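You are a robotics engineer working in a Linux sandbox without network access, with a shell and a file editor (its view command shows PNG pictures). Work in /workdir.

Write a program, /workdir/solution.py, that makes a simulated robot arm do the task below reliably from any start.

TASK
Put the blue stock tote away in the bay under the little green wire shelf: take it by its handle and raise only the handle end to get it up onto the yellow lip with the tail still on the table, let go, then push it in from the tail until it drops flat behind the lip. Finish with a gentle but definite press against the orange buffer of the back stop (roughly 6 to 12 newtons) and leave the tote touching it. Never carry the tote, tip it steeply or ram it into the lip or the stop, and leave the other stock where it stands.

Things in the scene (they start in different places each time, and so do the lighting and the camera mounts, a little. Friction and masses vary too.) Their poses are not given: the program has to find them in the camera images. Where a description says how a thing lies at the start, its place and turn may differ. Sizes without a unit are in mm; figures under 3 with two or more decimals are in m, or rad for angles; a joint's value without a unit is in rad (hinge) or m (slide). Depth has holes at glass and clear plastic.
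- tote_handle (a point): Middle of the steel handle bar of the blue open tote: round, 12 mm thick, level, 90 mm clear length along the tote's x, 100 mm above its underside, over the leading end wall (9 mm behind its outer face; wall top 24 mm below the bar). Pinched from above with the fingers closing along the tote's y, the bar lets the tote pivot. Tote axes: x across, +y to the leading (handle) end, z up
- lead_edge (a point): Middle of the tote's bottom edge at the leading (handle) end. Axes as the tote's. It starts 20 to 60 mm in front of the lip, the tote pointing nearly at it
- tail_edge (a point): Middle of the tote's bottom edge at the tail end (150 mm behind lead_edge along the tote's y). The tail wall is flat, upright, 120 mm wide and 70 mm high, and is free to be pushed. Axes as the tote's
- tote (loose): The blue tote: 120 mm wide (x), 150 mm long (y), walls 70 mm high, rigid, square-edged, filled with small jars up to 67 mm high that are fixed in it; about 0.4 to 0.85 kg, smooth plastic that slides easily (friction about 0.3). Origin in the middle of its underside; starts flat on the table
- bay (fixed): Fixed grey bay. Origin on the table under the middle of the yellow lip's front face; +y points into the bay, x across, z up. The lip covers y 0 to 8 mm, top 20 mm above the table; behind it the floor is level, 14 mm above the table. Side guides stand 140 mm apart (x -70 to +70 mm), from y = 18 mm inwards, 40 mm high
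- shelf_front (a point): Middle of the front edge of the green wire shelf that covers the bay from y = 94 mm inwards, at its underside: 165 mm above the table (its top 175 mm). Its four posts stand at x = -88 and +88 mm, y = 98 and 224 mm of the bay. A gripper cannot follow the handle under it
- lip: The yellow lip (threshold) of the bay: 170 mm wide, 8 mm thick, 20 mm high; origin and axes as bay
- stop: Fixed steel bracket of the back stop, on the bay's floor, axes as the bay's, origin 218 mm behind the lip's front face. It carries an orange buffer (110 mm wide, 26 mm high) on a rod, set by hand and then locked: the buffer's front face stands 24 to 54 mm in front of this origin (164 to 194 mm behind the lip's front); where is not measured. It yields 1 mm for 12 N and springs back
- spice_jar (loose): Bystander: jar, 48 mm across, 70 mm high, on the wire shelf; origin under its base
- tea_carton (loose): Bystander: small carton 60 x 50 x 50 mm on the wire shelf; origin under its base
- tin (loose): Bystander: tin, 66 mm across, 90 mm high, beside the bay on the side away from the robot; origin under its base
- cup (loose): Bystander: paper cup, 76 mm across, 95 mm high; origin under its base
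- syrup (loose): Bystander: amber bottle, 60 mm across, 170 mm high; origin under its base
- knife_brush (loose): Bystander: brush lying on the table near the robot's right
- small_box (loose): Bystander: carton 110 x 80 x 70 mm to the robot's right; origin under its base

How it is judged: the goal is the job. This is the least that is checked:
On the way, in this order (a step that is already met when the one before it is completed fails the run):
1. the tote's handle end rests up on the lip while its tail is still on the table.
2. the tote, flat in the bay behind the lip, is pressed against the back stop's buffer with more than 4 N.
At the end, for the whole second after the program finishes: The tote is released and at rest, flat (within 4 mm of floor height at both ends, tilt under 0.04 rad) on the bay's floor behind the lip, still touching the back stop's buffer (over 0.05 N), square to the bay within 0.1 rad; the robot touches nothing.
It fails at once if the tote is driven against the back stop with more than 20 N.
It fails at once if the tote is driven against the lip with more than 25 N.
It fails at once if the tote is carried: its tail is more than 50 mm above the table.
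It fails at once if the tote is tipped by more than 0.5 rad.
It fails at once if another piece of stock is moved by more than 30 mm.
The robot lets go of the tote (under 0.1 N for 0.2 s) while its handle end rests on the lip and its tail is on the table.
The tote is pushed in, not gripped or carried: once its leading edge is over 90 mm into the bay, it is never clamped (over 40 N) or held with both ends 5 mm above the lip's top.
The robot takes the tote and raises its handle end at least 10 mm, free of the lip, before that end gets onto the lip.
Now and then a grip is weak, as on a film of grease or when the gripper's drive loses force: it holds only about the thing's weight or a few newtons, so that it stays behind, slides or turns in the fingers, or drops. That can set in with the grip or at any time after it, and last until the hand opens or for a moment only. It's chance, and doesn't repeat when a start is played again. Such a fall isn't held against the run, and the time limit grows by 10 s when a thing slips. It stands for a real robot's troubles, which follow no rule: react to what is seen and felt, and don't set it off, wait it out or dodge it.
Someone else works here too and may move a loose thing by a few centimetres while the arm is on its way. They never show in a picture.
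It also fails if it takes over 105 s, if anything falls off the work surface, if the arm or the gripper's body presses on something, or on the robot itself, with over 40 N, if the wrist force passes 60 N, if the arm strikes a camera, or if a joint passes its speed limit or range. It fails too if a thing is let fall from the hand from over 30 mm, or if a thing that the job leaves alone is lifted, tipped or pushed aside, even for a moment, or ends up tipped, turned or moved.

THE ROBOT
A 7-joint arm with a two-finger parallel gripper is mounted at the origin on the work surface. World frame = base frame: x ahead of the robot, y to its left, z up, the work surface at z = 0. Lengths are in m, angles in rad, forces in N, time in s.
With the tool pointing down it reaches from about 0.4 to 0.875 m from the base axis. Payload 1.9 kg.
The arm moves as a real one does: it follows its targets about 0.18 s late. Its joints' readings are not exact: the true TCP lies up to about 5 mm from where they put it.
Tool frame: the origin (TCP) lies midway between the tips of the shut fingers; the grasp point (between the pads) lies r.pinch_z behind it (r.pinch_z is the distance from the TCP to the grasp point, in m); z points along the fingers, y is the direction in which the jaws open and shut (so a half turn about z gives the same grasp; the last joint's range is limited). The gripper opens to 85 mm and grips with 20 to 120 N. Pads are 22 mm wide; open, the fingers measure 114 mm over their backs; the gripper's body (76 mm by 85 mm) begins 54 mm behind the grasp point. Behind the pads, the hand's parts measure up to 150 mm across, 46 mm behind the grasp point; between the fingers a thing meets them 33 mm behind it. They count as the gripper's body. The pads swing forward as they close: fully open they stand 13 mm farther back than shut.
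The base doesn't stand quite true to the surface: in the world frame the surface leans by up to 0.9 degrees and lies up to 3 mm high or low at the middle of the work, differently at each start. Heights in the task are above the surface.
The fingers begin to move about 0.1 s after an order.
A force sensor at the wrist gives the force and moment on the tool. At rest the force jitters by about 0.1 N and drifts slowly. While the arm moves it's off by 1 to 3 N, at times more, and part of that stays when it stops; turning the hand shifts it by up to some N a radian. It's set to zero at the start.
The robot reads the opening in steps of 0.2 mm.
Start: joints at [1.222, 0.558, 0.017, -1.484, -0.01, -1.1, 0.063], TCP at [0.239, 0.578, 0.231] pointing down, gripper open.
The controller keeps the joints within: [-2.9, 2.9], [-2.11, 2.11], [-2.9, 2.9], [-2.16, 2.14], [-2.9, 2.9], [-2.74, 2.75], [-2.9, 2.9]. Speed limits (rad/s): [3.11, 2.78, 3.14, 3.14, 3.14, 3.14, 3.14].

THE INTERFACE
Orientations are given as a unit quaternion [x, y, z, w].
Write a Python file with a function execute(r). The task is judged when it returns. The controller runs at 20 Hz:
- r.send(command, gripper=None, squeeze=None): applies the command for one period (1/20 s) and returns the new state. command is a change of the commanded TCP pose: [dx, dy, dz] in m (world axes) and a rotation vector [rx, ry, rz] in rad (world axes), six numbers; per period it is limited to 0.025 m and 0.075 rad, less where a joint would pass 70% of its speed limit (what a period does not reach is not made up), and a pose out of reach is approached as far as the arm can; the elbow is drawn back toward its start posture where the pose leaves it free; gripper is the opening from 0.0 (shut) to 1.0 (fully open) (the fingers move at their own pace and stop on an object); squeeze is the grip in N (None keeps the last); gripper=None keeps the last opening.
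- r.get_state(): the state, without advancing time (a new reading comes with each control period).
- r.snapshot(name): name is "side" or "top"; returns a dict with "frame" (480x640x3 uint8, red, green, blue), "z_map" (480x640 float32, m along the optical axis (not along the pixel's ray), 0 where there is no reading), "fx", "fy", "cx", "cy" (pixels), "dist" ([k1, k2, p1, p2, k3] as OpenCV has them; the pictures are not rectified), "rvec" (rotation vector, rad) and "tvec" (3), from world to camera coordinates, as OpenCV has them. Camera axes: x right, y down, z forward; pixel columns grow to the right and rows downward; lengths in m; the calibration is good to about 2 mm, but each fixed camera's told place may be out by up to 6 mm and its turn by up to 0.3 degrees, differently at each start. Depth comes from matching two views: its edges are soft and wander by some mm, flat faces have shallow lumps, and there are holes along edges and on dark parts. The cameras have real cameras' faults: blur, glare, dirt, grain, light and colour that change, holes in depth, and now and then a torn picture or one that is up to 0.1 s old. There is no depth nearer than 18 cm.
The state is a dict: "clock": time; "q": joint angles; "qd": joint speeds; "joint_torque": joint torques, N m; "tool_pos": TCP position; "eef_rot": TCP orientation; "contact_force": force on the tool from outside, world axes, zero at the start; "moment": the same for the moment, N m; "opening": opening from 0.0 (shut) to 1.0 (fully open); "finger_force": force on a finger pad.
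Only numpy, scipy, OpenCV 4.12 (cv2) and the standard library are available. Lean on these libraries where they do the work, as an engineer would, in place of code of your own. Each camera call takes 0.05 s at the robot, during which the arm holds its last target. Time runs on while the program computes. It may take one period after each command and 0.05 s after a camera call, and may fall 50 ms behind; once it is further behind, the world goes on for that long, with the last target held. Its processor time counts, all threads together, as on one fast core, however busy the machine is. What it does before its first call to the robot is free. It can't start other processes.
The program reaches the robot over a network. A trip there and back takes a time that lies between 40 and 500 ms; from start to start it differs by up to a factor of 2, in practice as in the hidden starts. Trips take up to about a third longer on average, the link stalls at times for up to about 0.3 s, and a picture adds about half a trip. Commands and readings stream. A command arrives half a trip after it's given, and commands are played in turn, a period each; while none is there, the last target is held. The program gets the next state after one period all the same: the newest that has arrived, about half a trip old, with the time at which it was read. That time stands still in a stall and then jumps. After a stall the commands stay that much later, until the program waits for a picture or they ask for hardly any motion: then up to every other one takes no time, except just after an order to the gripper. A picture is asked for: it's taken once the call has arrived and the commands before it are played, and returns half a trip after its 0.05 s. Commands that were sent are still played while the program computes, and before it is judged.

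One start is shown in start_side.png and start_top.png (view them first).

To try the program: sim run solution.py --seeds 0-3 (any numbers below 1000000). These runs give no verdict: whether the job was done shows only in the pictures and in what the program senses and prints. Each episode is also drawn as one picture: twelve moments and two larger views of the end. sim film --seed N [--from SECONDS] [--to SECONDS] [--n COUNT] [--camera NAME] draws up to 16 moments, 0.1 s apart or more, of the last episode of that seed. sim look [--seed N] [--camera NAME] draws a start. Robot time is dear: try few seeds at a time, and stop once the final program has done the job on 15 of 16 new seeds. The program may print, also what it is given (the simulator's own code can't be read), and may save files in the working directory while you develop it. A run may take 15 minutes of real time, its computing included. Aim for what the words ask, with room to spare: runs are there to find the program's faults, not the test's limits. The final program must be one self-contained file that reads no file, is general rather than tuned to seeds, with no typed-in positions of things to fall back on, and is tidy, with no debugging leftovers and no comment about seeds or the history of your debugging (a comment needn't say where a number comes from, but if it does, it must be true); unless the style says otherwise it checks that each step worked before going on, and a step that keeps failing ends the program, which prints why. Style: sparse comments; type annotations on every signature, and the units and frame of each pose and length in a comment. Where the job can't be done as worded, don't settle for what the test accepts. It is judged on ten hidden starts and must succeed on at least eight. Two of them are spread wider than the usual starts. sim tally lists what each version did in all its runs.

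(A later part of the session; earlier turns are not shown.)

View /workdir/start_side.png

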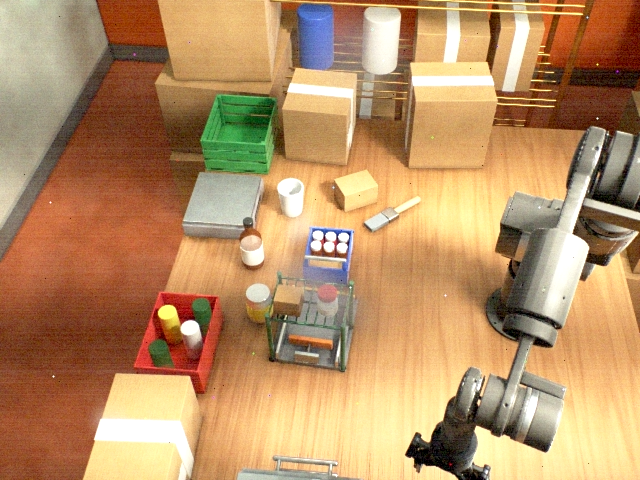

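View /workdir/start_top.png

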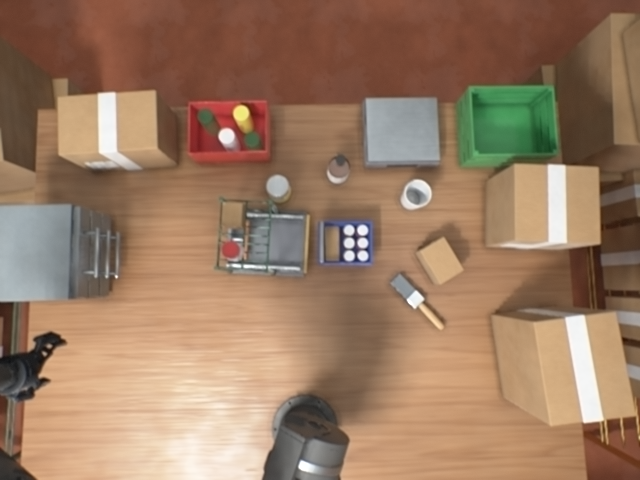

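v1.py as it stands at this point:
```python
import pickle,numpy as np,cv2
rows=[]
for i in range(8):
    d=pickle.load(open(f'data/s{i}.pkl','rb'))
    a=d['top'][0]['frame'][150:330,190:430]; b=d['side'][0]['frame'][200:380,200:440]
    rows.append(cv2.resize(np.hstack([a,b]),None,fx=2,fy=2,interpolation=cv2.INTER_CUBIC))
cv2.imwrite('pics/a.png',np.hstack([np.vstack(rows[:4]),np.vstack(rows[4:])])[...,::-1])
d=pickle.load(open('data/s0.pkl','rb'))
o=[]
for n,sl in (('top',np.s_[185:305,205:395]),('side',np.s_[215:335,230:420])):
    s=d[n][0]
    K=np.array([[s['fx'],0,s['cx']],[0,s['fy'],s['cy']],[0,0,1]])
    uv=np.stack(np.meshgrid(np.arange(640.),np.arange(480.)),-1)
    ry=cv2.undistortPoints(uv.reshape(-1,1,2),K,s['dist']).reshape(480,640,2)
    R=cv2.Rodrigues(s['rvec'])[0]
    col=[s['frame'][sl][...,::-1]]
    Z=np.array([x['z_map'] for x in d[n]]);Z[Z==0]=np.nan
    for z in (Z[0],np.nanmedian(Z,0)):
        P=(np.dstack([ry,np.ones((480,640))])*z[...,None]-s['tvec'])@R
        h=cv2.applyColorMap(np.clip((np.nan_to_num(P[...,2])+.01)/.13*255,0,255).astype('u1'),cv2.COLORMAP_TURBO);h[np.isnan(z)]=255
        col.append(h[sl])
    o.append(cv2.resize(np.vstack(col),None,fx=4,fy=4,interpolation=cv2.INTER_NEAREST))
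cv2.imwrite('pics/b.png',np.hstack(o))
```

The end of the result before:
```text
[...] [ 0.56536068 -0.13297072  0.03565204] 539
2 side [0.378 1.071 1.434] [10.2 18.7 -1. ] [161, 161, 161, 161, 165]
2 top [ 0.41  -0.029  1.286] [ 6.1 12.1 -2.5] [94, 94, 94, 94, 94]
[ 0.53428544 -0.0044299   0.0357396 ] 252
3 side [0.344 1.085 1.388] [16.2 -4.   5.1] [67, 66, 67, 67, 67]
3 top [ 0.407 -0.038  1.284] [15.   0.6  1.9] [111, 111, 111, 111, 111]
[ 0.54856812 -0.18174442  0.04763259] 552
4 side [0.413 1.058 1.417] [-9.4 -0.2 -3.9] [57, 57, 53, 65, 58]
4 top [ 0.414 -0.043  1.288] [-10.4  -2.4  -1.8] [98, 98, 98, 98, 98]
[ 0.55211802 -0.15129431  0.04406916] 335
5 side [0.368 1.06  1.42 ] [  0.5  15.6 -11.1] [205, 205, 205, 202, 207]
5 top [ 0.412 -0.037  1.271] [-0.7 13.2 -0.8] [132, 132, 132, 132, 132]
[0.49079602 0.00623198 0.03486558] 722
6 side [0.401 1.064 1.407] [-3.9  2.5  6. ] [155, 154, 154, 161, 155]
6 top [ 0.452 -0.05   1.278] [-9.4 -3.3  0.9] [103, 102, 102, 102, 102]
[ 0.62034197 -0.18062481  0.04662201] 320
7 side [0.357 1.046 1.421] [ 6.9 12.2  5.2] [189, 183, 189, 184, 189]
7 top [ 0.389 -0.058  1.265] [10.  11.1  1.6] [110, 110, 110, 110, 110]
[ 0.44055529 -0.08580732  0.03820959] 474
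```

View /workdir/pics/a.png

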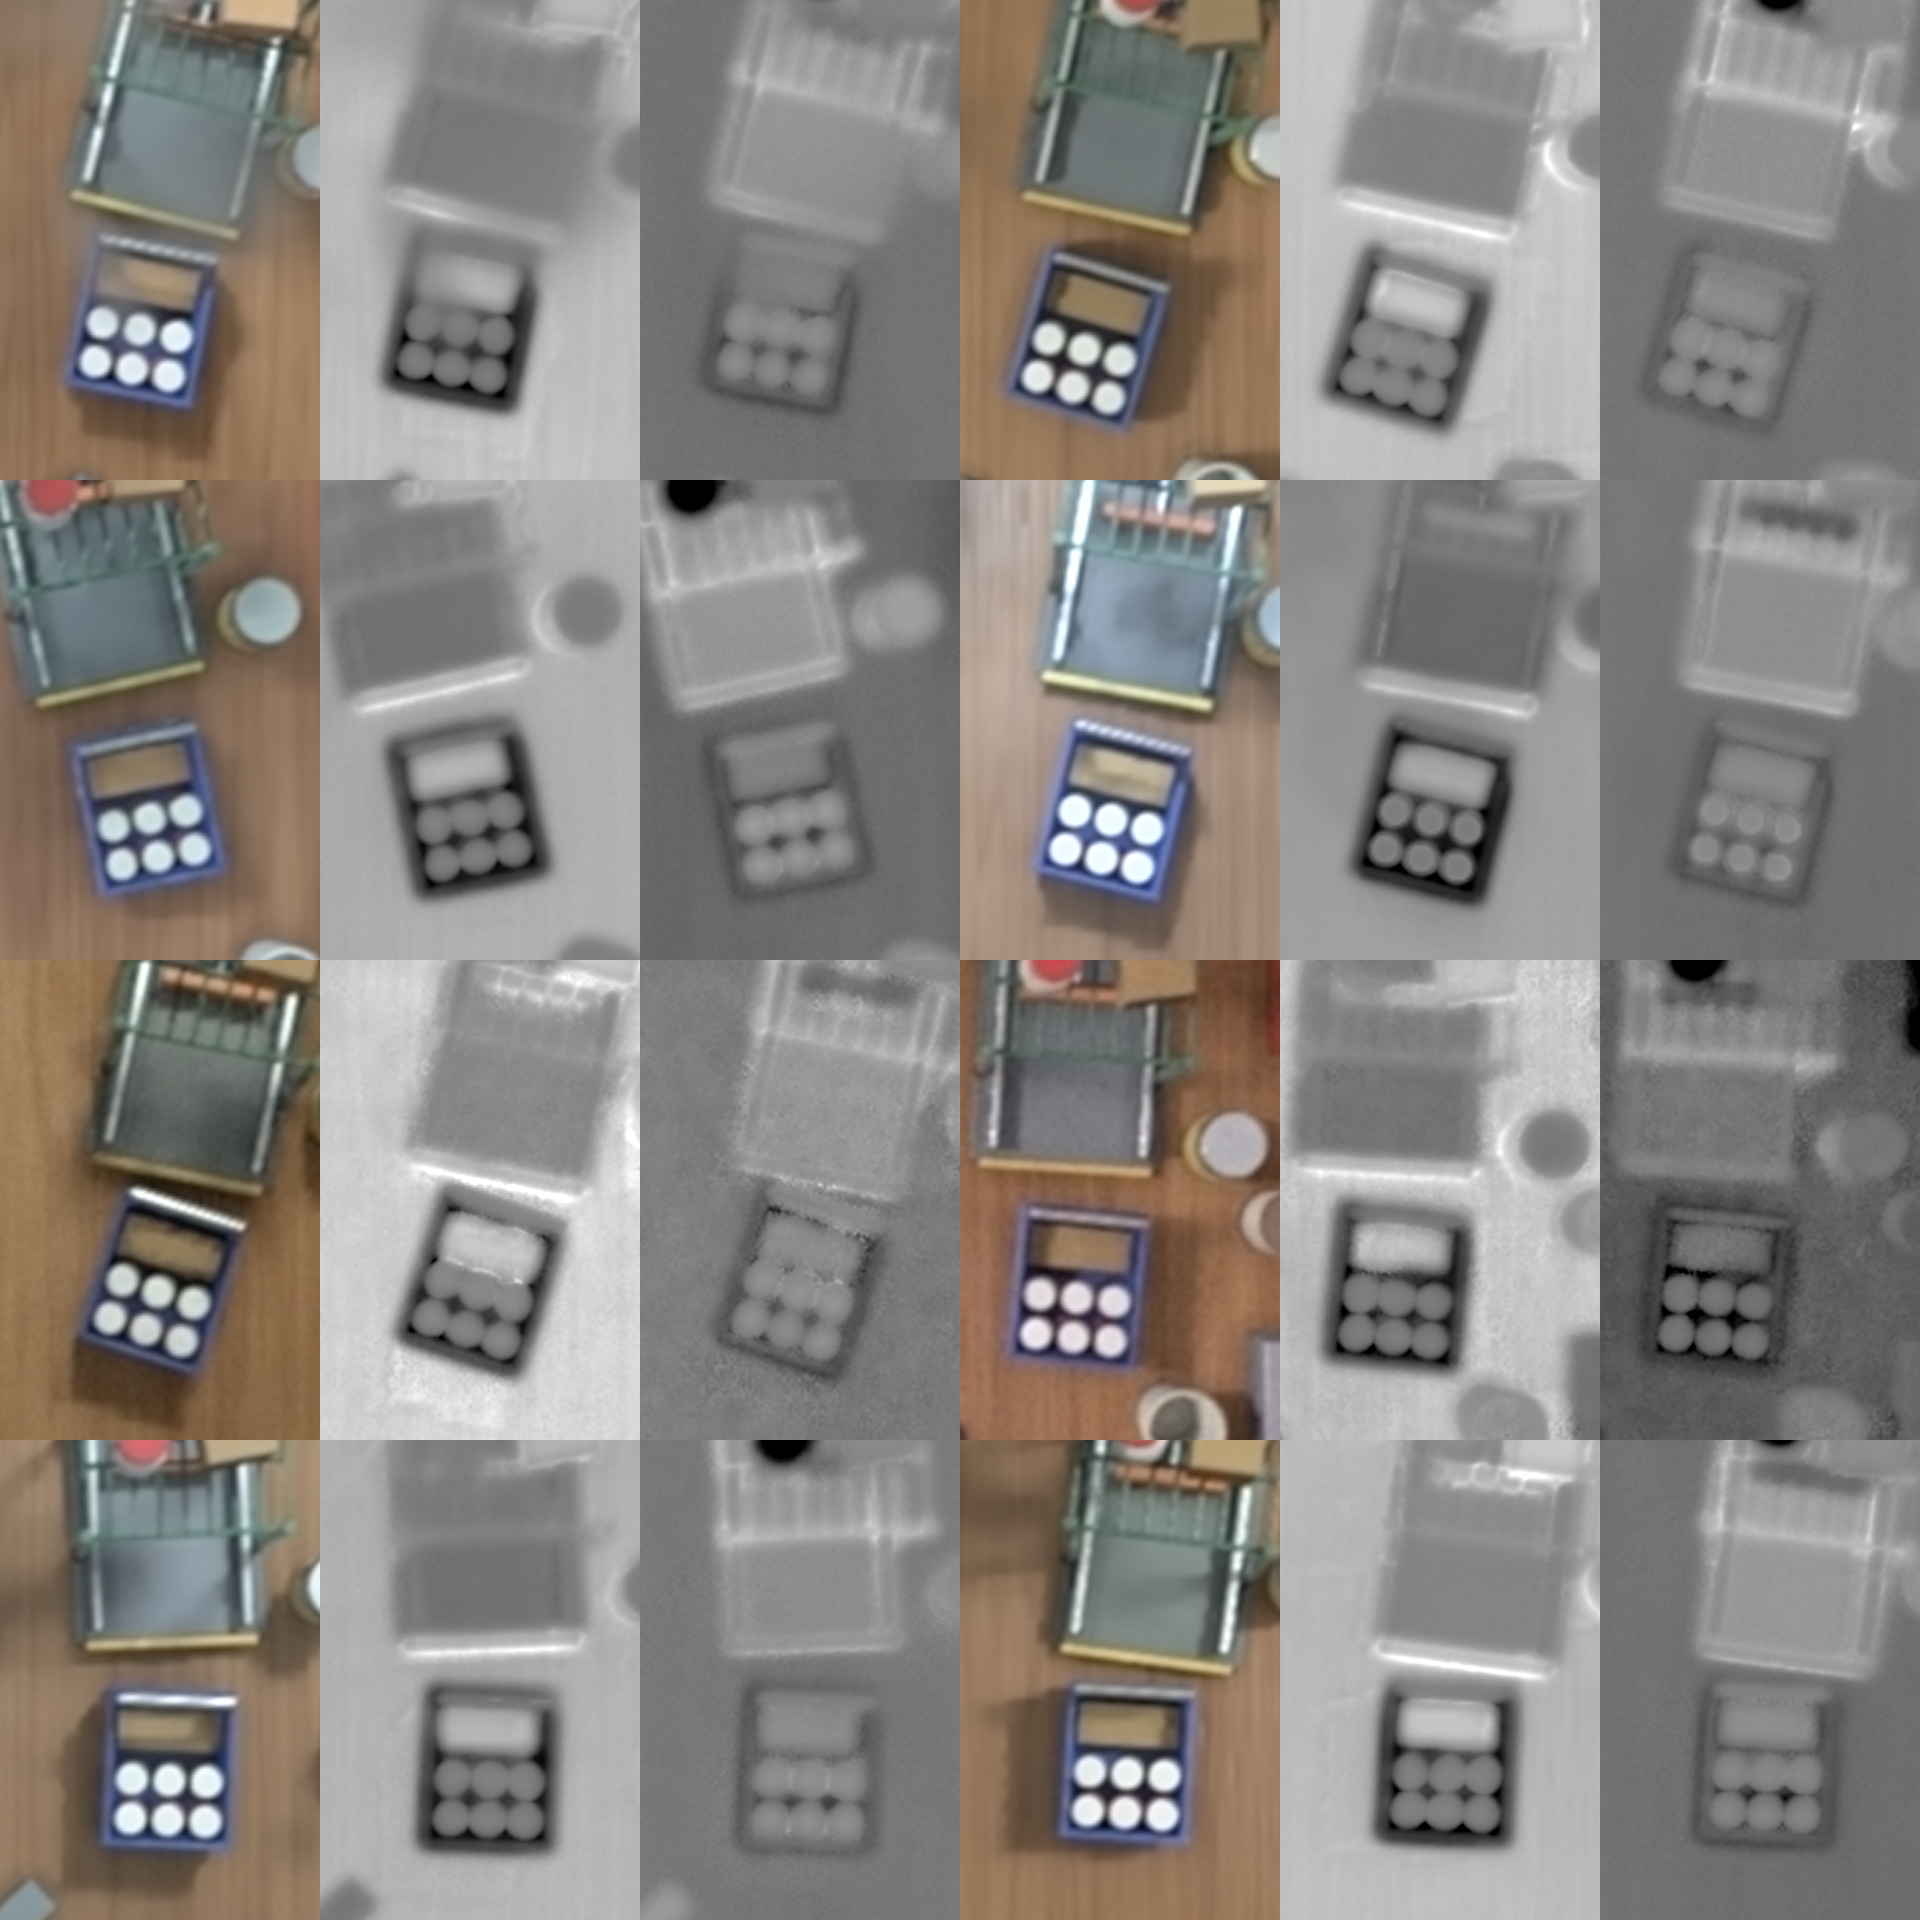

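```bash
cd /workdir; cat > per.py <<'E'
"""Puts the blue tote away: handle end onto the lip, let go, push from the tail, press the buffer.

Lengths are in m, angles in rad, forces in N, times in s. A pose is a 4x4 matrix.
Frames: world (robot base), table (world laid onto the work surface), bay and tote (as in the task).
"""
from typing import Any, Callable, Optional, Sequence

import cv2
import numpy as np
from scipy.ndimage import map_coordinates
from scipy.optimize import minimize
from scipy.spatial.transform import Rotation

Array = np.ndarray

# Tote frame, m.
TOTE_LENGTH, TOTE_WIDTH, WALL_HEIGHT = 0.150, 0.120, 0.070
HANDLE = np.array([0.0, 0.066, 0.100])
LEAD = np.array([0.0, 0.075, 0.0])
TAIL = np.array([0.0, -0.075, 0.0])
LIDS = np.array([[x, y, 0.067] for y in (-0.048, -0.010) for x in (-0.036, 0.0, 0.036)])
LID_RADIUS = 0.015

# Bay frame, m.
LIP_HALF_WIDTH, LIP_DEPTH, LIP_TOP, FLOOR = 0.085, 0.008, 0.020, 0.014
GUIDE_X, GUIDE_TOP = 0.073, 0.040
BUFFER_NEAREST, BUFFER_FARTHEST = 0.164, 0.194


class Failure(Exception):
    """A step cannot be completed."""


def pose(position: Sequence[float] = (0, 0, 0), yaw: float = 0.0, pitch: float = 0.0) -> Array:
    """Pose at position (m, parent frame), turned by yaw about z, then by pitch about its own x."""
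    result = np.eye(4)
    result[:3, :3] = Rotation.from_euler("ZX", [yaw, pitch]).as_matrix()
    result[:3, 3] = position
    return result


def apply(frame: Array, points: Array) -> Array:
    """Points (m) given in a frame, expressed in that frame's parent."""
    return points @ frame[:3, :3].T + frame[:3, 3]


def yaw_of(frame: Array) -> float:
    return float(np.arctan2(frame[1, 0], frame[0, 0]))


def grid(xs: Sequence[float], ys: Sequence[float], z: float) -> Array:
    """Level grid of points (m, caller's frame), indexed [y, x]."""
    x, y = np.meshgrid(xs, ys)
    return np.dstack([x, y, np.full(x.shape, z)])


class View:
    """The median of a few pictures from one camera."""

    def __init__(self, shots: list[dict]) -> None:
        shot = shots[0]
        self.rgb = np.median([s["frame"] for s in shots], axis=0).astype(np.float32)
        self.grey = cv2.GaussianBlur(self.rgb.min(axis=2), (0, 0), 0.7)
        self.depth = np.median([s["z_map"] for s in shots], axis=0)  # m, along the optical axis
        self.matrix = np.array([[shot["fx"], 0, shot["cx"]], [0, shot["fy"], shot["cy"]], [0, 0, 1]])
        self.dist, self.rvec, self.tvec = (np.asarray(shot[k], float) for k in ("dist", "rvec", "tvec"))

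    def sample(self, image: Array, points: Array) -> Array:
        """Values of a one-channel image at points (m, world)."""
        pixels = cv2.projectPoints(points.reshape(-1, 3), self.rvec, self.tvec, self.matrix, self.dist)[0]
        return map_coordinates(image, pixels[:, 0, ::-1].T, order=1, mode="nearest").reshape(points.shape[:-1])

    def cloud(self, mask: Array) -> Array:
        """Points (m, world) of the masked pixels that have depth."""
        rows, cols = np.nonzero(mask & (self.depth > 0))
        if not len(rows):
            return np.empty((0, 3))
        rays = cv2.undistortPoints(np.c_[cols, rows].astype(float)[:, None], self.matrix, self.dist)[:, 0]
        local = np.c_[rays, np.ones(len(rays))] * self.depth[rows, cols, None]
        return (local - self.tvec) @ cv2.Rodrigues(self.rvec)[0]


def find_table(view: View) -> Array:
    """Pose of the table frame in the world, as this camera sees it."""
    sparse = np.zeros(view.depth.shape, bool)
    sparse[::4, ::4] = True
    points = view.cloud(sparse)
    points = points[(np.abs(points[:, 2]) < 0.03) & (np.hypot(points[:, 0], points[:, 1]) < 0.9)]
    design = np.c_[points[:, :2], np.ones(len(points))]
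    inliers = np.ones(len(points), bool)
    for tolerance in (0.012, 0.008, 0.006, 0.006):
        plane = np.linalg.lstsq(design[inliers], points[inliers, 2], rcond=None)[0]
        inliers = np.abs(design @ plane - points[:, 2]) < tolerance
    table = pose([0, 0, plane[2]])
    table[:3, :3] = Rotation.from_rotvec([plane[1], -plane[0], 0]).as_matrix()
    return table


def refine(score: Callable[[Array], float], start: Array, steps: Sequence[float]) -> tuple[Array, float]:
    """Local maximum of a score; steps give each parameter's scale."""
    scale = np.array(steps)
    simplex = np.vstack([np.zeros(len(scale)), np.eye(len(scale))])
    best = minimize(lambda u: -score(start + u * scale), simplex[0], method="Nelder-Mead",
                    options={"initial_simplex": simplex, "xatol": 0.03, "fatol": np.inf, "maxfev": 250})
    return start + best.x * scale, -float(best.fun)


def correlation(values: Array, pattern: Array) -> Array:
    """Normalised correlation along the last axis; near zero where the values are featureless."""
    values = values - values.mean(axis=-1, keepdims=True)
    pattern = (pattern - pattern.mean()) / pattern.std()
    return (values * pattern).mean(axis=-1) / np.sqrt(values.var(axis=-1) + 8.0 ** 2)


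def lid_pattern() -> tuple[Array, Array]:
    """Points (m, tote frame) on and around each white jar lid, and which of them lie on it."""
    radius, angle = (a.ravel() for a in np.meshgrid([0.006, 0.012, 0.018], np.arange(12) * np.pi / 6))
    ring = np.c_[radius * np.cos(angle), radius * np.sin(angle), np.zeros(len(radius))]
    return LIDS[:, None] + ring, (radius < LID_RADIUS).astype(float)


def blue_centre(view: View, table: Array) -> Array:
    """Rough place (m, table frame) of the largest low blue thing."""
    smooth = cv2.GaussianBlur(view.rgb, (0, 0), 1.0)
    blueness = (smooth[..., 2] - smooth[..., :2].max(axis=2)) / (smooth.sum(axis=2) + 30)
    for level in (0.12, 0.09, 0.06, 0.04, 0.02):
        points = apply(np.linalg.inv(table), view.cloud(blueness > level))
        points = points[(points[:, 2] > 0.025) & (points[:, 2] < 0.12), :2]
        points = points[::len(points) // 600 + 1]
        near = np.linalg.norm(points[:, None] - points, axis=2) < 0.13
        if len(points) and near.sum(axis=1).max() > 100:
            return points[near[near.sum(axis=1).argmax()]].mean(axis=0)
    raise Failure("no blue tote in view")


def search_lids(view: View, frame: Array, centre: Array, yaws: Array, rise: float = 0.0) -> Array:
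    """Coarse tote place (x, y in m, yaw; in frame, a world pose) near centre, lids raised by rise (m)."""
    cell = 0.003
    xs, ys = np.arange(-19, 20) * cell, np.arange(-23, 5) * cell
    gaps = np.linalg.norm(grid(xs, ys, LIDS[0, 2])[:, :, None] - LIDS, axis=3).min(axis=2)
    template = np.clip((LID_RADIUS - gaps) / cell + 0.5, 0, 1).astype(np.float32)
    span = np.arange(-48, 49) * cell
    patch = grid(span, span, LIDS[0, 2] + rise)
    found = []
    for yaw in yaws:
        guess = pose([*centre, 0], yaw)
        image = view.sample(view.grey, apply(frame @ guess, patch))
        _, peak, _, (col, row) = cv2.minMaxLoc(cv2.matchTemplate(image, template, cv2.TM_CCOEFF_NORMED))
        found.append((peak, *apply(guess, np.array([span[col] - xs[0], span[row] - ys[0], 0]))[:2], yaw))
    return np.array(max(found)[1:])
E
cat > v3.py <<'E'
from per import *
import pickle,time
acc={}
for i in range(8):
    d=pickle.load(open(f'data/s{i}.pkl','rb'))
    for n in ('top','side'):
        t0=time.process_time()
        v=View(d[n][:3]);T=find_table(v);c=blue_centre(v,T)
        p=search_lids(v,T,c,np.arange(-.6,.61,.12))
        pts,pat=lid_pattern()
        p,s=refine(lambda p:correlation(v.sample(v.grey,apply(T@pose([p[0],p[1],0],p[2]),pts)),pat).mean(),p,[.003,.003,.04])
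        F=T@pose([p[0],p[1],0],p[2]);t1=time.process_time()-t0
        o=[refine(lambda q:correlation(v.sample(v.grey,apply(F,pts[k]+[*q,0])),pat),np.zeros(2),[.002,.002])[0] for k in range(6)]
        print(i,n,F[:3,3].round(4),round(p[2],3),round(s,2),round(t1,2),(np.array(o).T*1e3).round(1).tolist())
        for z in(.07,.1):
            g=apply(F,grid(np.arange(-.1,.1,.0004),np.arange(.1,-.1,-.0004),z))
            acc.setdefault((n,z),[]).append(np.dstack([v.sample(v.rgb[...,k],g) for k in (2,1,0)]))
ims=[]
for (n,z),a in acc.items():
    a=np.mean(a,0).astype('u1').copy()
    if z==.07: cv2.rectangle(a,(100,62),(400,438),(0,255,0))
    else: cv2.line(a,(138,85),(362,85),(0,0,255))
    ims.append(a)
cv2.imwrite('pics/a.png',np.vstack([np.hstack(ims[:2]),np.hstack(ims[2:])]))
E
python3 v3.py
```

View /workdir/pics/a.png

```text
0 top [ 0.5012 -0.0763  0.0021] -0.193 0.96 0.13 [[0.1, -0.1, -0.3, 0.1, 0.0, -0.0], [-0.0, 0.3, 0.3, -0.2, -0.2, -0.3]]
0 side [ 0.4918 -0.0683  0.0019] -0.194 0.85 0.09 [[0.7, 0.6, -0.1, 0.0, -0.5, -0.5], [-0.8, -1.1, -0.3, 1.0, 1.6, 0.5]]
1 top [ 0.5477 -0.0984 -0.0088] 0.206 0.95 0.11 [[0.2, -0.1, 0.3, 0.1, -0.2, -0.6], [0.3, 0.2, -0.2, -0.1, 0.1, -0.2]]
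1 side [ 0.5481 -0.1032  0.0026] 0.207 0.93 0.1 [[0.3, -0.1, -0.2, 0.0, 0.1, 0.1], [-0.2, -0.0, -0.4, 0.3, -0.2, 0.8]]
2 top [ 0.5311  0.0325 -0.0022] -0.31 0.96 0.12 [[-0.0, 0.1, 0.2, -0.0, -0.0, -0.0], [0.5, 0.2, 0.2, -0.2, -0.2, -0.3]]
2 side [ 5.361e-01  4.330e-02 -2.000e-04] -0.304 0.88 0.11 [[-0.3, 0.1, -0.1, 0.1, -0.1, -0.6], [-0.2, -0.1, -0.5, 0.4, 0.0, 0.8]]
3 top [ 0.5532 -0.1467  0.0018] -0.04 0.97 0.09 [[0.2, -0.0, 0.0, 0.1, -0.0, -0.3], [0.5, 0.5, 0.2, -0.3, -0.2, -0.2]]
3 side [ 0.5526 -0.1413  0.0059] -0.044 0.91 0.11 [[0.2, 0.2, -0.1, 0.3, -0.2, -0.0], [-0.3, -0.4, -0.3, 0.8, 0.4, 0.3]]
4 top [ 0.5148 -0.1273 -0.001 ] -0.295 0.96 0.12 [[0.4, 0.1, -0.1, 0.3, -0.1, -0.3], [0.3, 0.1, -0.0, -0.0, -0.1, -0.3]]
4 side [ 0.6658 -1.3179 -0.0046] 0.133 0.18 0.12 [[0.1, 4.2, -1.7, -6.6, 8.9, 2.3], [1.4, -4.5, -13.9, 4.6, 4.8, 0.0]]
5 top [ 4.813e-01  3.510e-02 -4.000e-04] -0.245 0.97 0.1 [[0.3, -0.1, -0.4, 0.2, 0.0, -0.1], [0.2, 0.3, 0.4, -0.4, -0.3, -0.3]]
5 side [ 0.6526 -1.2843 -0.0302] 0.251 0.24 0.11 [[4.3, 31.8, -4.2, 4.3, -1.9, -3.8], [20.9, 1.4, 1.3, -17.1, 1.7, -1.3]]
6 top [ 0.5726 -0.144   0.0009] -0.098 0.96 0.1 [[-0.2, 0.1, 0.2, -0.2, -0.1, 0.1], [0.1, 0.0, -0.2, 0.1, -0.1, -0.0]]
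6 side [ 0.575  -0.1342  0.0065] -0.094 0.92 0.13 [[0.2, 0.2, -0.1, 0.5, -0.0, -0.2], [-0.0, -0.2, -0.3, -0.4, 0.5, 0.3]]
7 top [ 0.4466 -0.0478  0.    ] -0.056 0.97 0.11 [[0.2, 0.2, -0.0, 0.3, -0.0, -0.2], [0.1, 0.2, 0.0, -0.0, -0.1, -0.2]]
7 side [ 0.4509 -0.0385  0.0043] -0.058 0.85 0.11 [[-0.1, 0.1, -0.2, -0.0, -0.2, -0.1], [-0.8, -0.6, -0.6, 1.6, 1.1, 0.9]]
```

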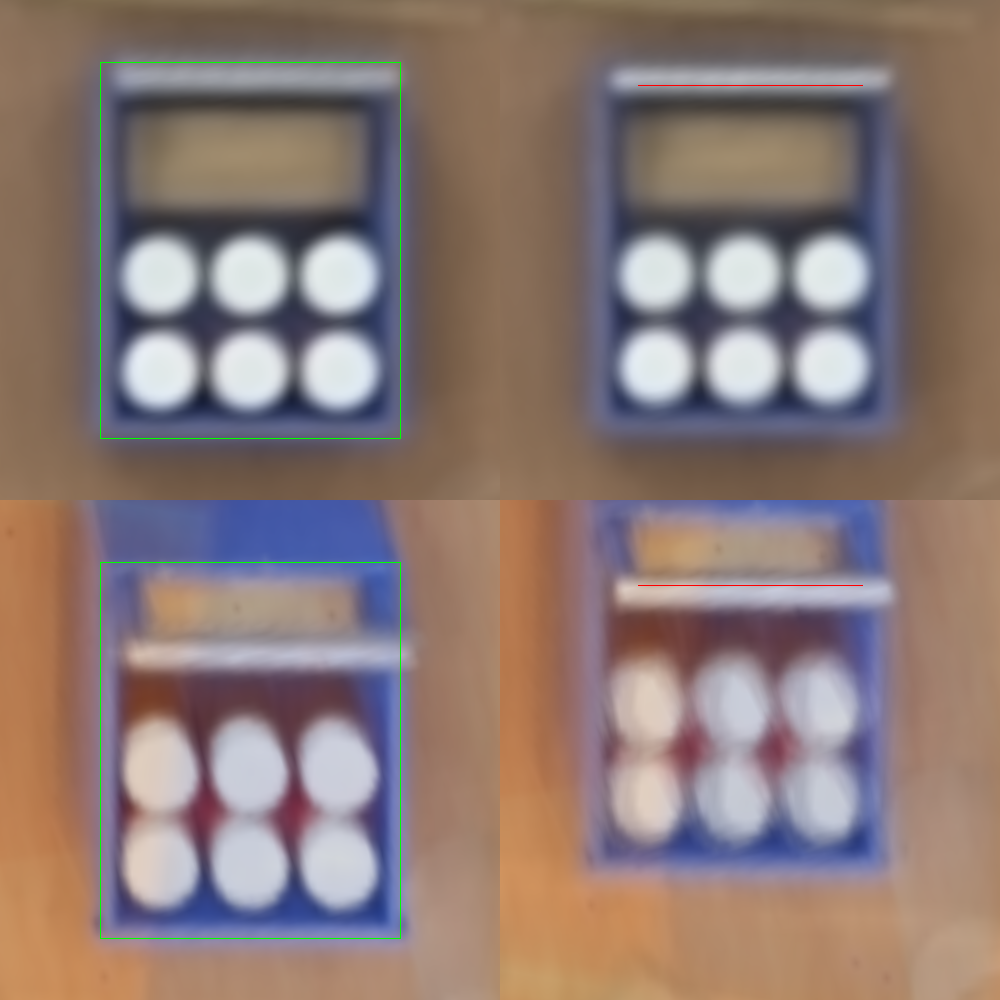

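```bash
cd /workdir; sed -i 's/(-0.048, -0.010)/(-0.050, -0.012)/' per.py; cat >> per.py <<'E'


def soft_box(points: Array, half_width: float, front: float, back: float) -> Array:
    """Blurred cover of points by a rectangle centred on x = 0 (all in m, bay frame)."""
    x, y, blur = points[..., 0], points[..., 1], 0.0028
    return ndtr((half_width - np.abs(x)) / blur) * (ndtr((y - front) / blur) - ndtr((y - back) / blur))


def find_bay(view: View, tote: Array) -> Array:
    """World pose of the bay that the tote (world pose) points at, from its lip, floor and guides."""
    yellow = view.rgb[..., :2].mean(axis=2) - view.rgb[..., 2]
    cell = 0.003
    xs, ys = np.arange(-36, 37) * cell, np.arange(-3, 22) * cell
    mouth = grid(xs, ys, LIP_TOP)
    template = soft_box(mouth, LIP_HALF_WIDTH, 0, LIP_DEPTH) - soft_box(mouth, FLOOR_HALF_WIDTH, LIP_DEPTH, 1)
    span_x, span_y = np.arange(-66, 67) * cell, np.arange(20, 95) * cell
    found = []
    for yaw in np.arange(-8, 9) * 0.06:
        image = view.sample(yellow, apply(tote @ pose(yaw=yaw), grid(span_x, span_y, LIP_TOP)))
        match = cv2.matchTemplate(image, template.astype(np.float32), cv2.TM_CCOEFF_NORMED)
        _, peak, _, (col, row) = cv2.minMaxLoc(match)
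        found.append((peak, *apply(pose(yaw=yaw), np.array([span_x[col] - xs[0], span_y[row] - ys[0], 0]))[:2], yaw))

    strip = grid(np.arange(-34, 35) * cell, np.arange(-3, 9) * 0.002, LIP_TOP).reshape(-1, 3)
    regions = np.c_[soft_box(strip, LIP_HALF_WIDTH, 0, LIP_DEPTH),
                    soft_box(strip, FLOOR_HALF_WIDTH, LIP_DEPTH, 1), np.ones(len(strip))]
    # Each region may have any colour, and that may change across the bay.
    basis = np.linalg.qr(np.c_[regions, regions * strip[:, :1]])[0]
    across = np.arange(-5, 6) * 0.002
    rails = np.array([grid(side * GUIDE_X + across, np.arange(0.025, 0.18, 0.008), GUIDE_TOP) for side in (-1, 1)])
    ridge = np.exp(-0.5 * (across / 0.004) ** 2)
    green = view.rgb[..., 1].copy()

    def score(place: Array) -> float:
        bay = tote @ pose([*place[:2], 0], place[2])
        colours = np.array([view.sample(image, apply(bay, strip)) for image in (yellow, green)])
        colours -= colours.mean(axis=1, keepdims=True)
        explained = np.sum((colours @ basis) ** 2) / np.sum(colours ** 2)
        return 0.75 * explained + 0.25 * correlation(view.sample(view.grey, apply(bay, rails)), ridge).mean()

    place, quality = refine(score, np.array(max(found)[1:]), (0.003, 0.002, 0.03))
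    print('bay',np.round(max(found),4),place.round(4),round(quality,2))#DBG
    if quality < 0.5:
        raise Failure("cannot make out the bay's lip")
    return tote @ pose([*place[:2], 0], place[2])
E
sed -i 's/^from scipy.spatial.transform import Rotation/&\nfrom scipy.special import ndtr/; s/^GUIDE_X, GUIDE_TOP = .*/FLOOR_HALF_WIDTH, GUIDE_X, GUIDE_TOP = 0.094, 0.074, 0.040/' per.py
cat > v4.py <<'E'
from per import *
import pickle,time
acc={}
for i in range(8):
    d=pickle.load(open(f'data/s{i}.pkl','rb'))
    v=View(d['top'][:3]);T=find_table(v);c=blue_centre(v,T)
    p=search_lids(v,T,c,np.arange(-.6,.61,.12))
    pts,pat=lid_pattern()
    p,s=refine(lambda p:correlation(v.sample(v.grey,apply(T@pose([p[0],p[1],0],p[2]),pts)),pat).mean(),p,[.003,.003,.04])
    t0=time.process_time()
    F=find_bay(v,T@pose([p[0],p[1],0],p[2]));print(time.process_time()-t0)
    for z in(.02,.04):
        g=apply(F,grid(np.arange(-.12,.12,.0005),np.arange(.2,-.04,-.0005),z))
        acc.setdefault(z,[]).append(np.dstack([v.sample(v.rgb[...,k],g) for k in (2,1,0)]))
ims=acc[.02]+[np.mean(acc[.02],0),np.mean(acc[.04],0)]*2
o=[]
for k,a in enumerate(ims):
    a=a.astype('u1').copy()
    if k<9: cv2.rectangle(a,(70,384),(410,400),(0,0,255))
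    if k==9:
        for x in(100,380):cv2.line(a,(x,0),(x,364),(0,0,255))
    o.append(a)
cv2.imwrite('pics/a.png',np.vstack([np.hstack(o[k:k+4]) for k in (0,4,8)]))
E
python3 v4.py
```

View /workdir/pics/a.png

```text
bay [ 8.908e-01  1.000e-04  1.022e-01 -6.000e-02] [-0.0048  0.0987 -0.0508] 0.86
0.10383666000000003
bay [0.9343 0.     0.12   0.    ] [0.0034 0.1183 0.02  ] 0.89
0.09802778599999984
bay [ 0.9132 -0.0159  0.1069  0.12  ] [-0.0135  0.1057  0.1106] 0.81
0.06282441900000002
bay [ 0.933  -0.0012  0.1201  0.06  ] [0.0031 0.1173 0.0786] 0.9
0.08936631800000017
bay [ 0.9338 -0.0162  0.1192  0.06  ] [-0.0134  0.119   0.0817] 0.9
0.08411722499999996
bay [ 0.9387 -0.0162  0.1192  0.06  ] [-0.0145  0.1159  0.0627] 0.9
0.07303913600000023
bay [ 0.9335 -0.0186  0.1101  0.06  ] [-0.0204  0.1088  0.0364] 0.9
0.06901461300000022
bay [ 0.9385  0.0121  0.1015 -0.06  ] [ 0.0147  0.0986 -0.0793] 0.89
0.09201001099999928
```

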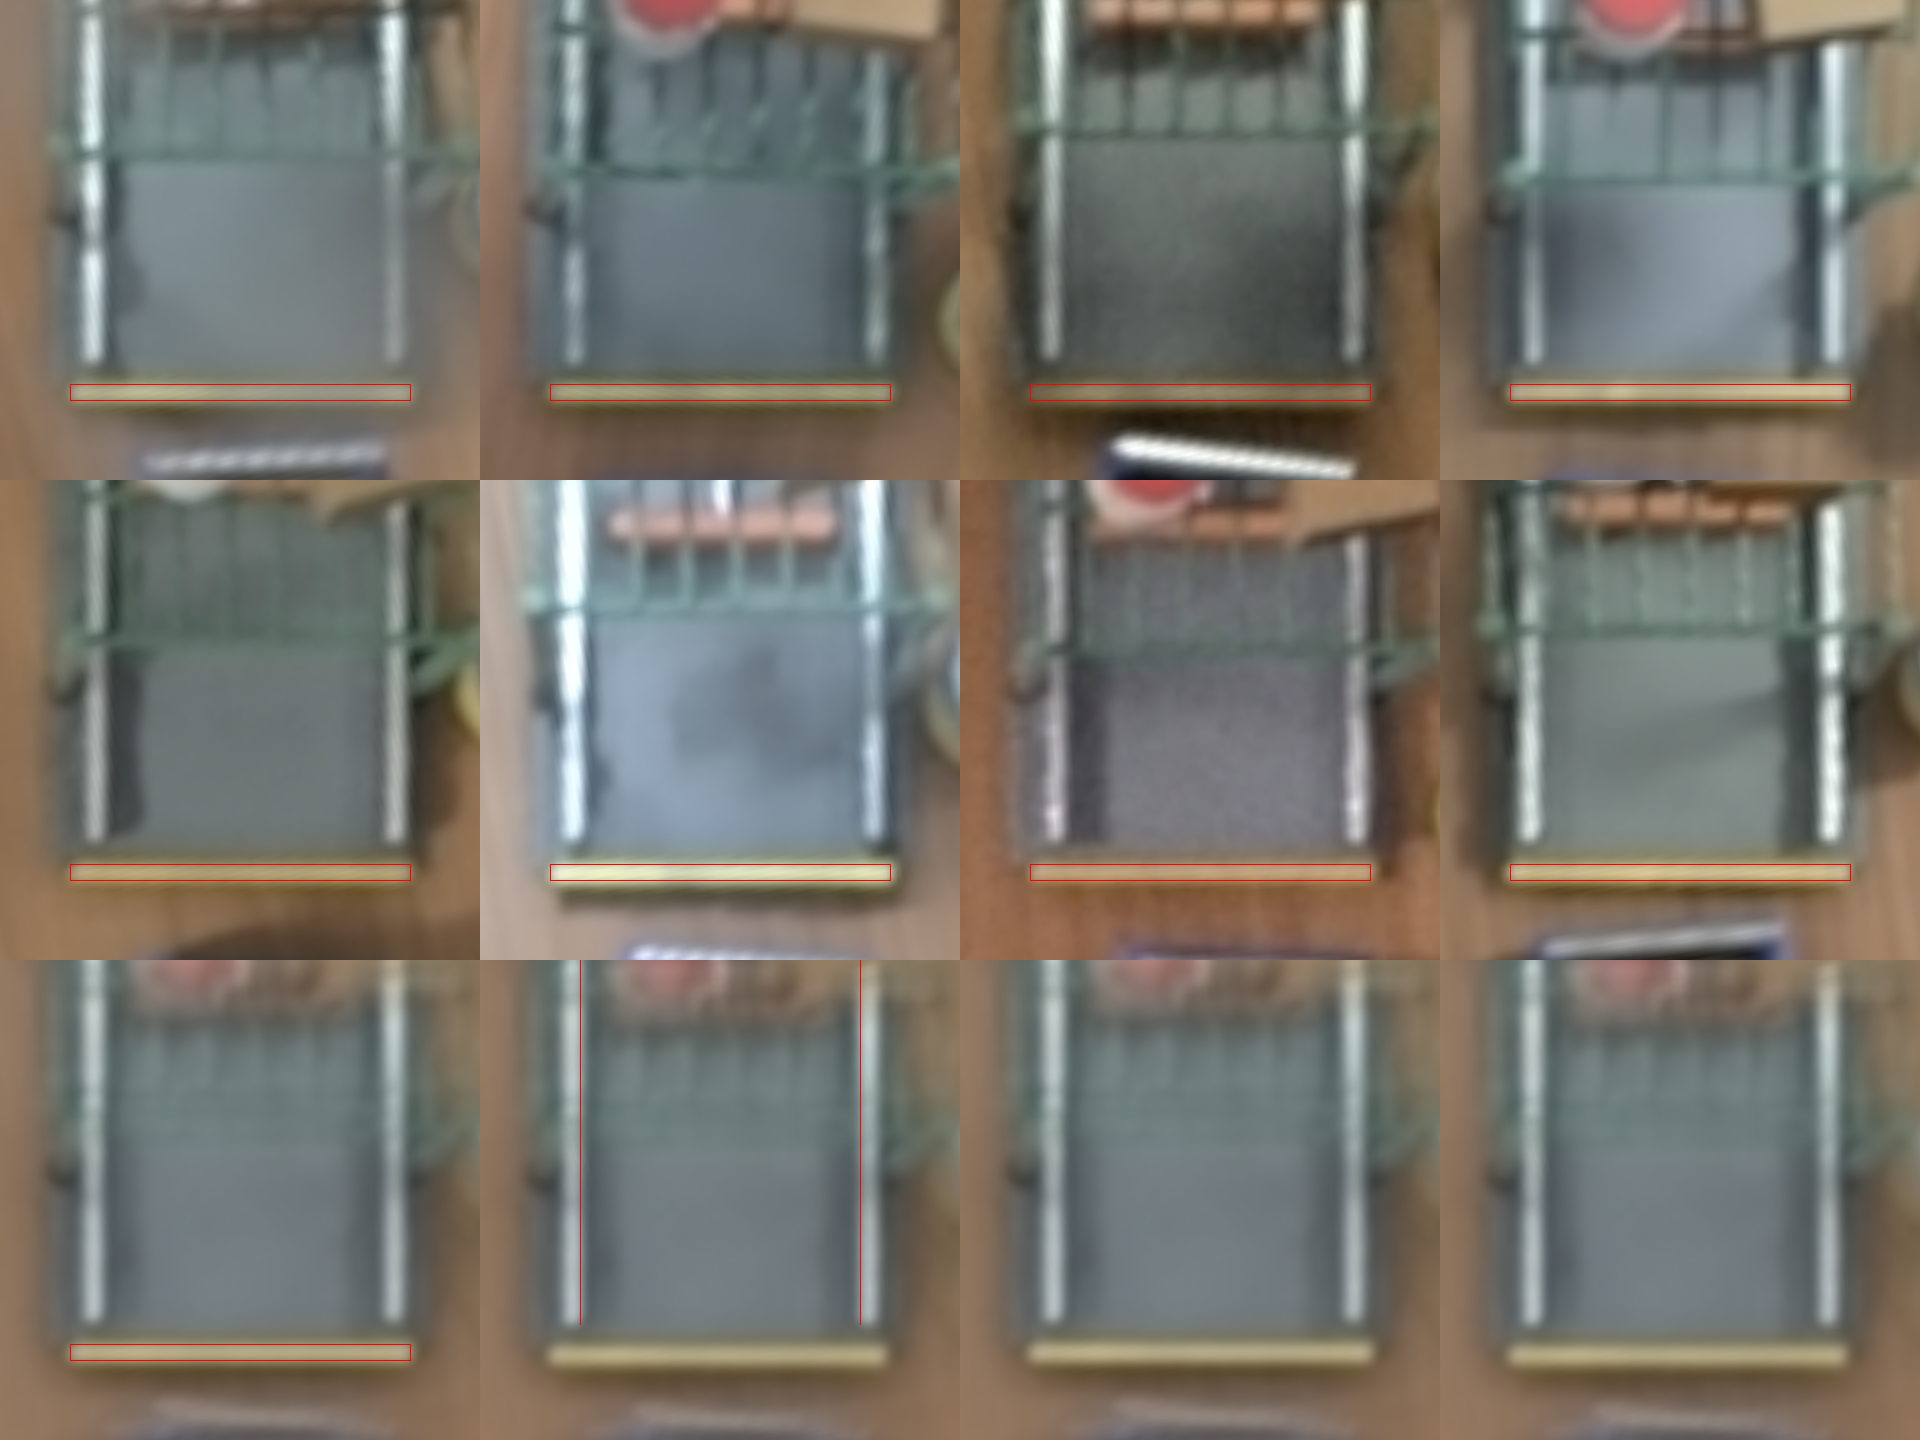

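```bash
cd /workdir; sed -i 's/0.094, 0.074, 0.040/0.094, 0.075, 0.040/; /#DBG/d' per.py
cat > exp_tail.py <<'E'

import pickle
LOG=[];IM={}
DOWN=np.diag([1.,-1,-1,1])
class Arm:
    def __init__(s,r):
        s.r=r;s.st=r.get_state();s.t=s.meas();s.tag=''
    def meas(s):
        p=pose(s.st['tool_pos']);p[:3,:3]=Rotation.from_quat(s.st['eef_rot']).as_matrix();return p
    def step(s,g,**k):
        d=np.r_[g[:3,3]-s.t[:3,3],Rotation.from_matrix(g[:3,:3]@s.t[:3,:3].T).as_rotvec()]
        s.st=s.r.send(d,**k);s.t=g.copy();LOG.append((s.tag,g[:3,3].copy(),s.st))
    def wait(s,T,**k):
        for i in range(int(T*20)): s.step(s.t,**(k if i==0 else {}))
    def path(s,f,T):
        n=int(T*20)
        for i in range(1,n+1):
            u=i/n;s.step(f(u*u*(3-2*u)))
    def move(s,g,T):
        a=s.t.copy();rv=Rotation.from_matrix(g[:3,:3]@a[:3,:3].T).as_rotvec()
        def f(u):
            p=pose(a[:3,3]+u*(g[:3,3]-a[:3,3]));p[:3,:3]=Rotation.from_rotvec(rv*u).as_matrix()@a[:3,:3];return p
        s.path(f,T)
def execute(r):
    a=Arm(r)
    def snap(n):
        IM[n]={c:r.snapshot(c) for c in('top','side')};a.wait(.05)
        print(n,round(a.st['clock'],1),'err',((a.meas()-a.t)[:3,3]*1e3).round(1),a.st['contact_force'].round(1),a.st['opening'],a.st['finger_force'],a.st['q'].round(2))
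    v=View([r.snapshot('top') for _ in range(3)]);T=find_table(v)
    p=search_lids(v,T,blue_centre(v,T),np.arange(-.6,.61,.12));pts,pat=lid_pattern()
    p,s=refine(lambda p:correlation(v.sample(v.grey,apply(T@pose([p[0],p[1],0],p[2]),pts)),pat).mean(),p,[.003,.003,.04])
    tote=T@pose([p[0],p[1],0],p[2]);bay=find_bay(v,tote);tb=np.linalg.inv(bay)@tote
    tail=apply(tb,TAIL);yaw=yaw_of(tb)
    hand=lambda tail,yaw,pitch,up=0:bay@pose(tail,yaw,pitch)@pose(HANDLE-TAIL+[0,0,up-.015])@DOWN
    a.tag='travel'
    a.move(pose([0,0,.1])@a.t,1);a.wait(.05,gripper=.7)
    a.move(hand(tail,yaw,0,.24),3);a.move(hand(tail,yaw,0,.04),1.5);a.wait(.5);snap('hover')
    a.tag='down';a.move(hand(tail,yaw,0),1.5);a.wait(.5);a.tag='close';a.wait(1.5,gripper=0,squeeze=30);snap('grip')
    a.tag='raise';a.path(lambda u:hand(tail,yaw,.215*u),1.5)
    t2=np.array([0,tail[1],0]);a.tag='align';a.path(lambda u:hand(tail+(t2-tail)*u,yaw*(1-u),.215),1.5);a.wait(.5);snap('raised')
    t3=np.array([0,-.12,0]);a.tag='drag';a.move(hand(t3,0,.215),3);a.wait(.5)
    a.tag='lower';a.path(lambda u:hand(t3,0,.215-.055*u),2);a.wait(.5);snap('onlip')
    a.tag='open';a.wait(1,gripper=.6);a.tag='round'
    a.move(hand(t3,0,.16,.06),1)
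    push=lambda y,z:bay@pose([0,y,z],0,.45)@pose(yaw=np.pi/2)@DOWN
    a.move(push(-.16,.16),2.5);a.wait(.3);snap('above');a.move(push(-.16,.022),1.5);a.wait(.5);snap('behind')
    a.tag='push'
    for y in np.arange(-.16,-.005,.001):a.step(push(y,np.interp(y,[-.1,-.055],[.022,.046])))
    a.wait(.6);snap('in')
    a.tag='press';f0=a.st['contact_force']@bay[:3,1]
    while y<.05 and f0-a.st['contact_force']@bay[:3,1]<5:
        y+=.00005;a.step(push(y,.046))
    a.tag='hold';a.wait(1.5);a.tag='back'
    for i in range(80): y-=.00005;a.step(push(y,.046))
    a.move(push(y-.03,.06),1);a.wait(.4);snap('end')
    pickle.dump((LOG,IM,bay),open('data/exp.pkl','wb'))
E
cat per.py exp_tail.py > exp.py; sim run exp.py --seeds 3; python3 -c "import matplotlib; print('mpl')"; ls pics
```

```text
seed 3: ran (75.99 s, 0.18 s of it while the program computed)
  peaks (forces smoothed over 0.04 s; joint_speed as a share of its limit): {'wrist_N': 8.44, 'joint_speed': 0.35}
  printed:
    hover 7.7 err [0.1 0.4 0.8] [-0.  -0.5 -0.2] 0.7008196721311475 0.0 [ 0.03  0.61 -0.16 -1.75  0.13 -0.78 -0.16]
    grip 11.8 err [0.2 0.3 0.9] [-0.2 -0.7 -5.1] 0.12459016393442622 30.204318165779114 [-0.03  0.65 -0.08 -1.79  0.08 -0.69 -0.11]
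    raised 16.0 err [0.3 0.2 0.9] [-0.6 -0.3 -4.9] 0.12459016393442622 30.28304100036621 [-0.3   0.62  0.1  -1.71  0.2  -0.87 -0.4 ]
    onlip 22.6 err [0.2 0.3 0.9] [ 0.5  0.6 -4. ] 0.12459016393442622 30.226764678955078 [-0.1   0.6   0.05 -1.77  0.19 -0.78 -0.24]
    above 28.1 err [0.1 0.1 1. ] [-0.1 -0.2  0. ] 0.6007025761124122 0.0 [-0.73  0.66  0.4  -1.53  0.19 -1.17 -2.09]
    behind 30.7 err [-0.1  0.5  0.4] [ 0.1 -0.   0.3] 0.6007025761124122 0.0 [-0.66  0.86  0.3  -1.56  0.22 -0.96 -2.2 ]
    in 39.7 err [0.1 0.3 1. ] [ 0.6 -1.4  0. ] 0.6007025761124122 0.6837965617887676 [-0.4   0.75  0.23 -1.73  0.39 -0.82 -2.13]
    end 74.5 err [0.1 0.4 0.9] [-0.   0.2  0.1] 0.6007025761124122 0.0 [-0.4   0.73  0.21 -1.72  0.4  -0.86 -2.14]
seed 3 drawn, picture: /workdir/pics/film_9_3.png
1 run
a.png
b.png
film_9_3.png
Traceback (most recent call last):
  File "<string>", line 1, in <module>
    import matplotlib; print('mpl')
    ^^^^^^^^^^^^^^^^^
ModuleNotFoundError: No module named 'matplotlib'
```

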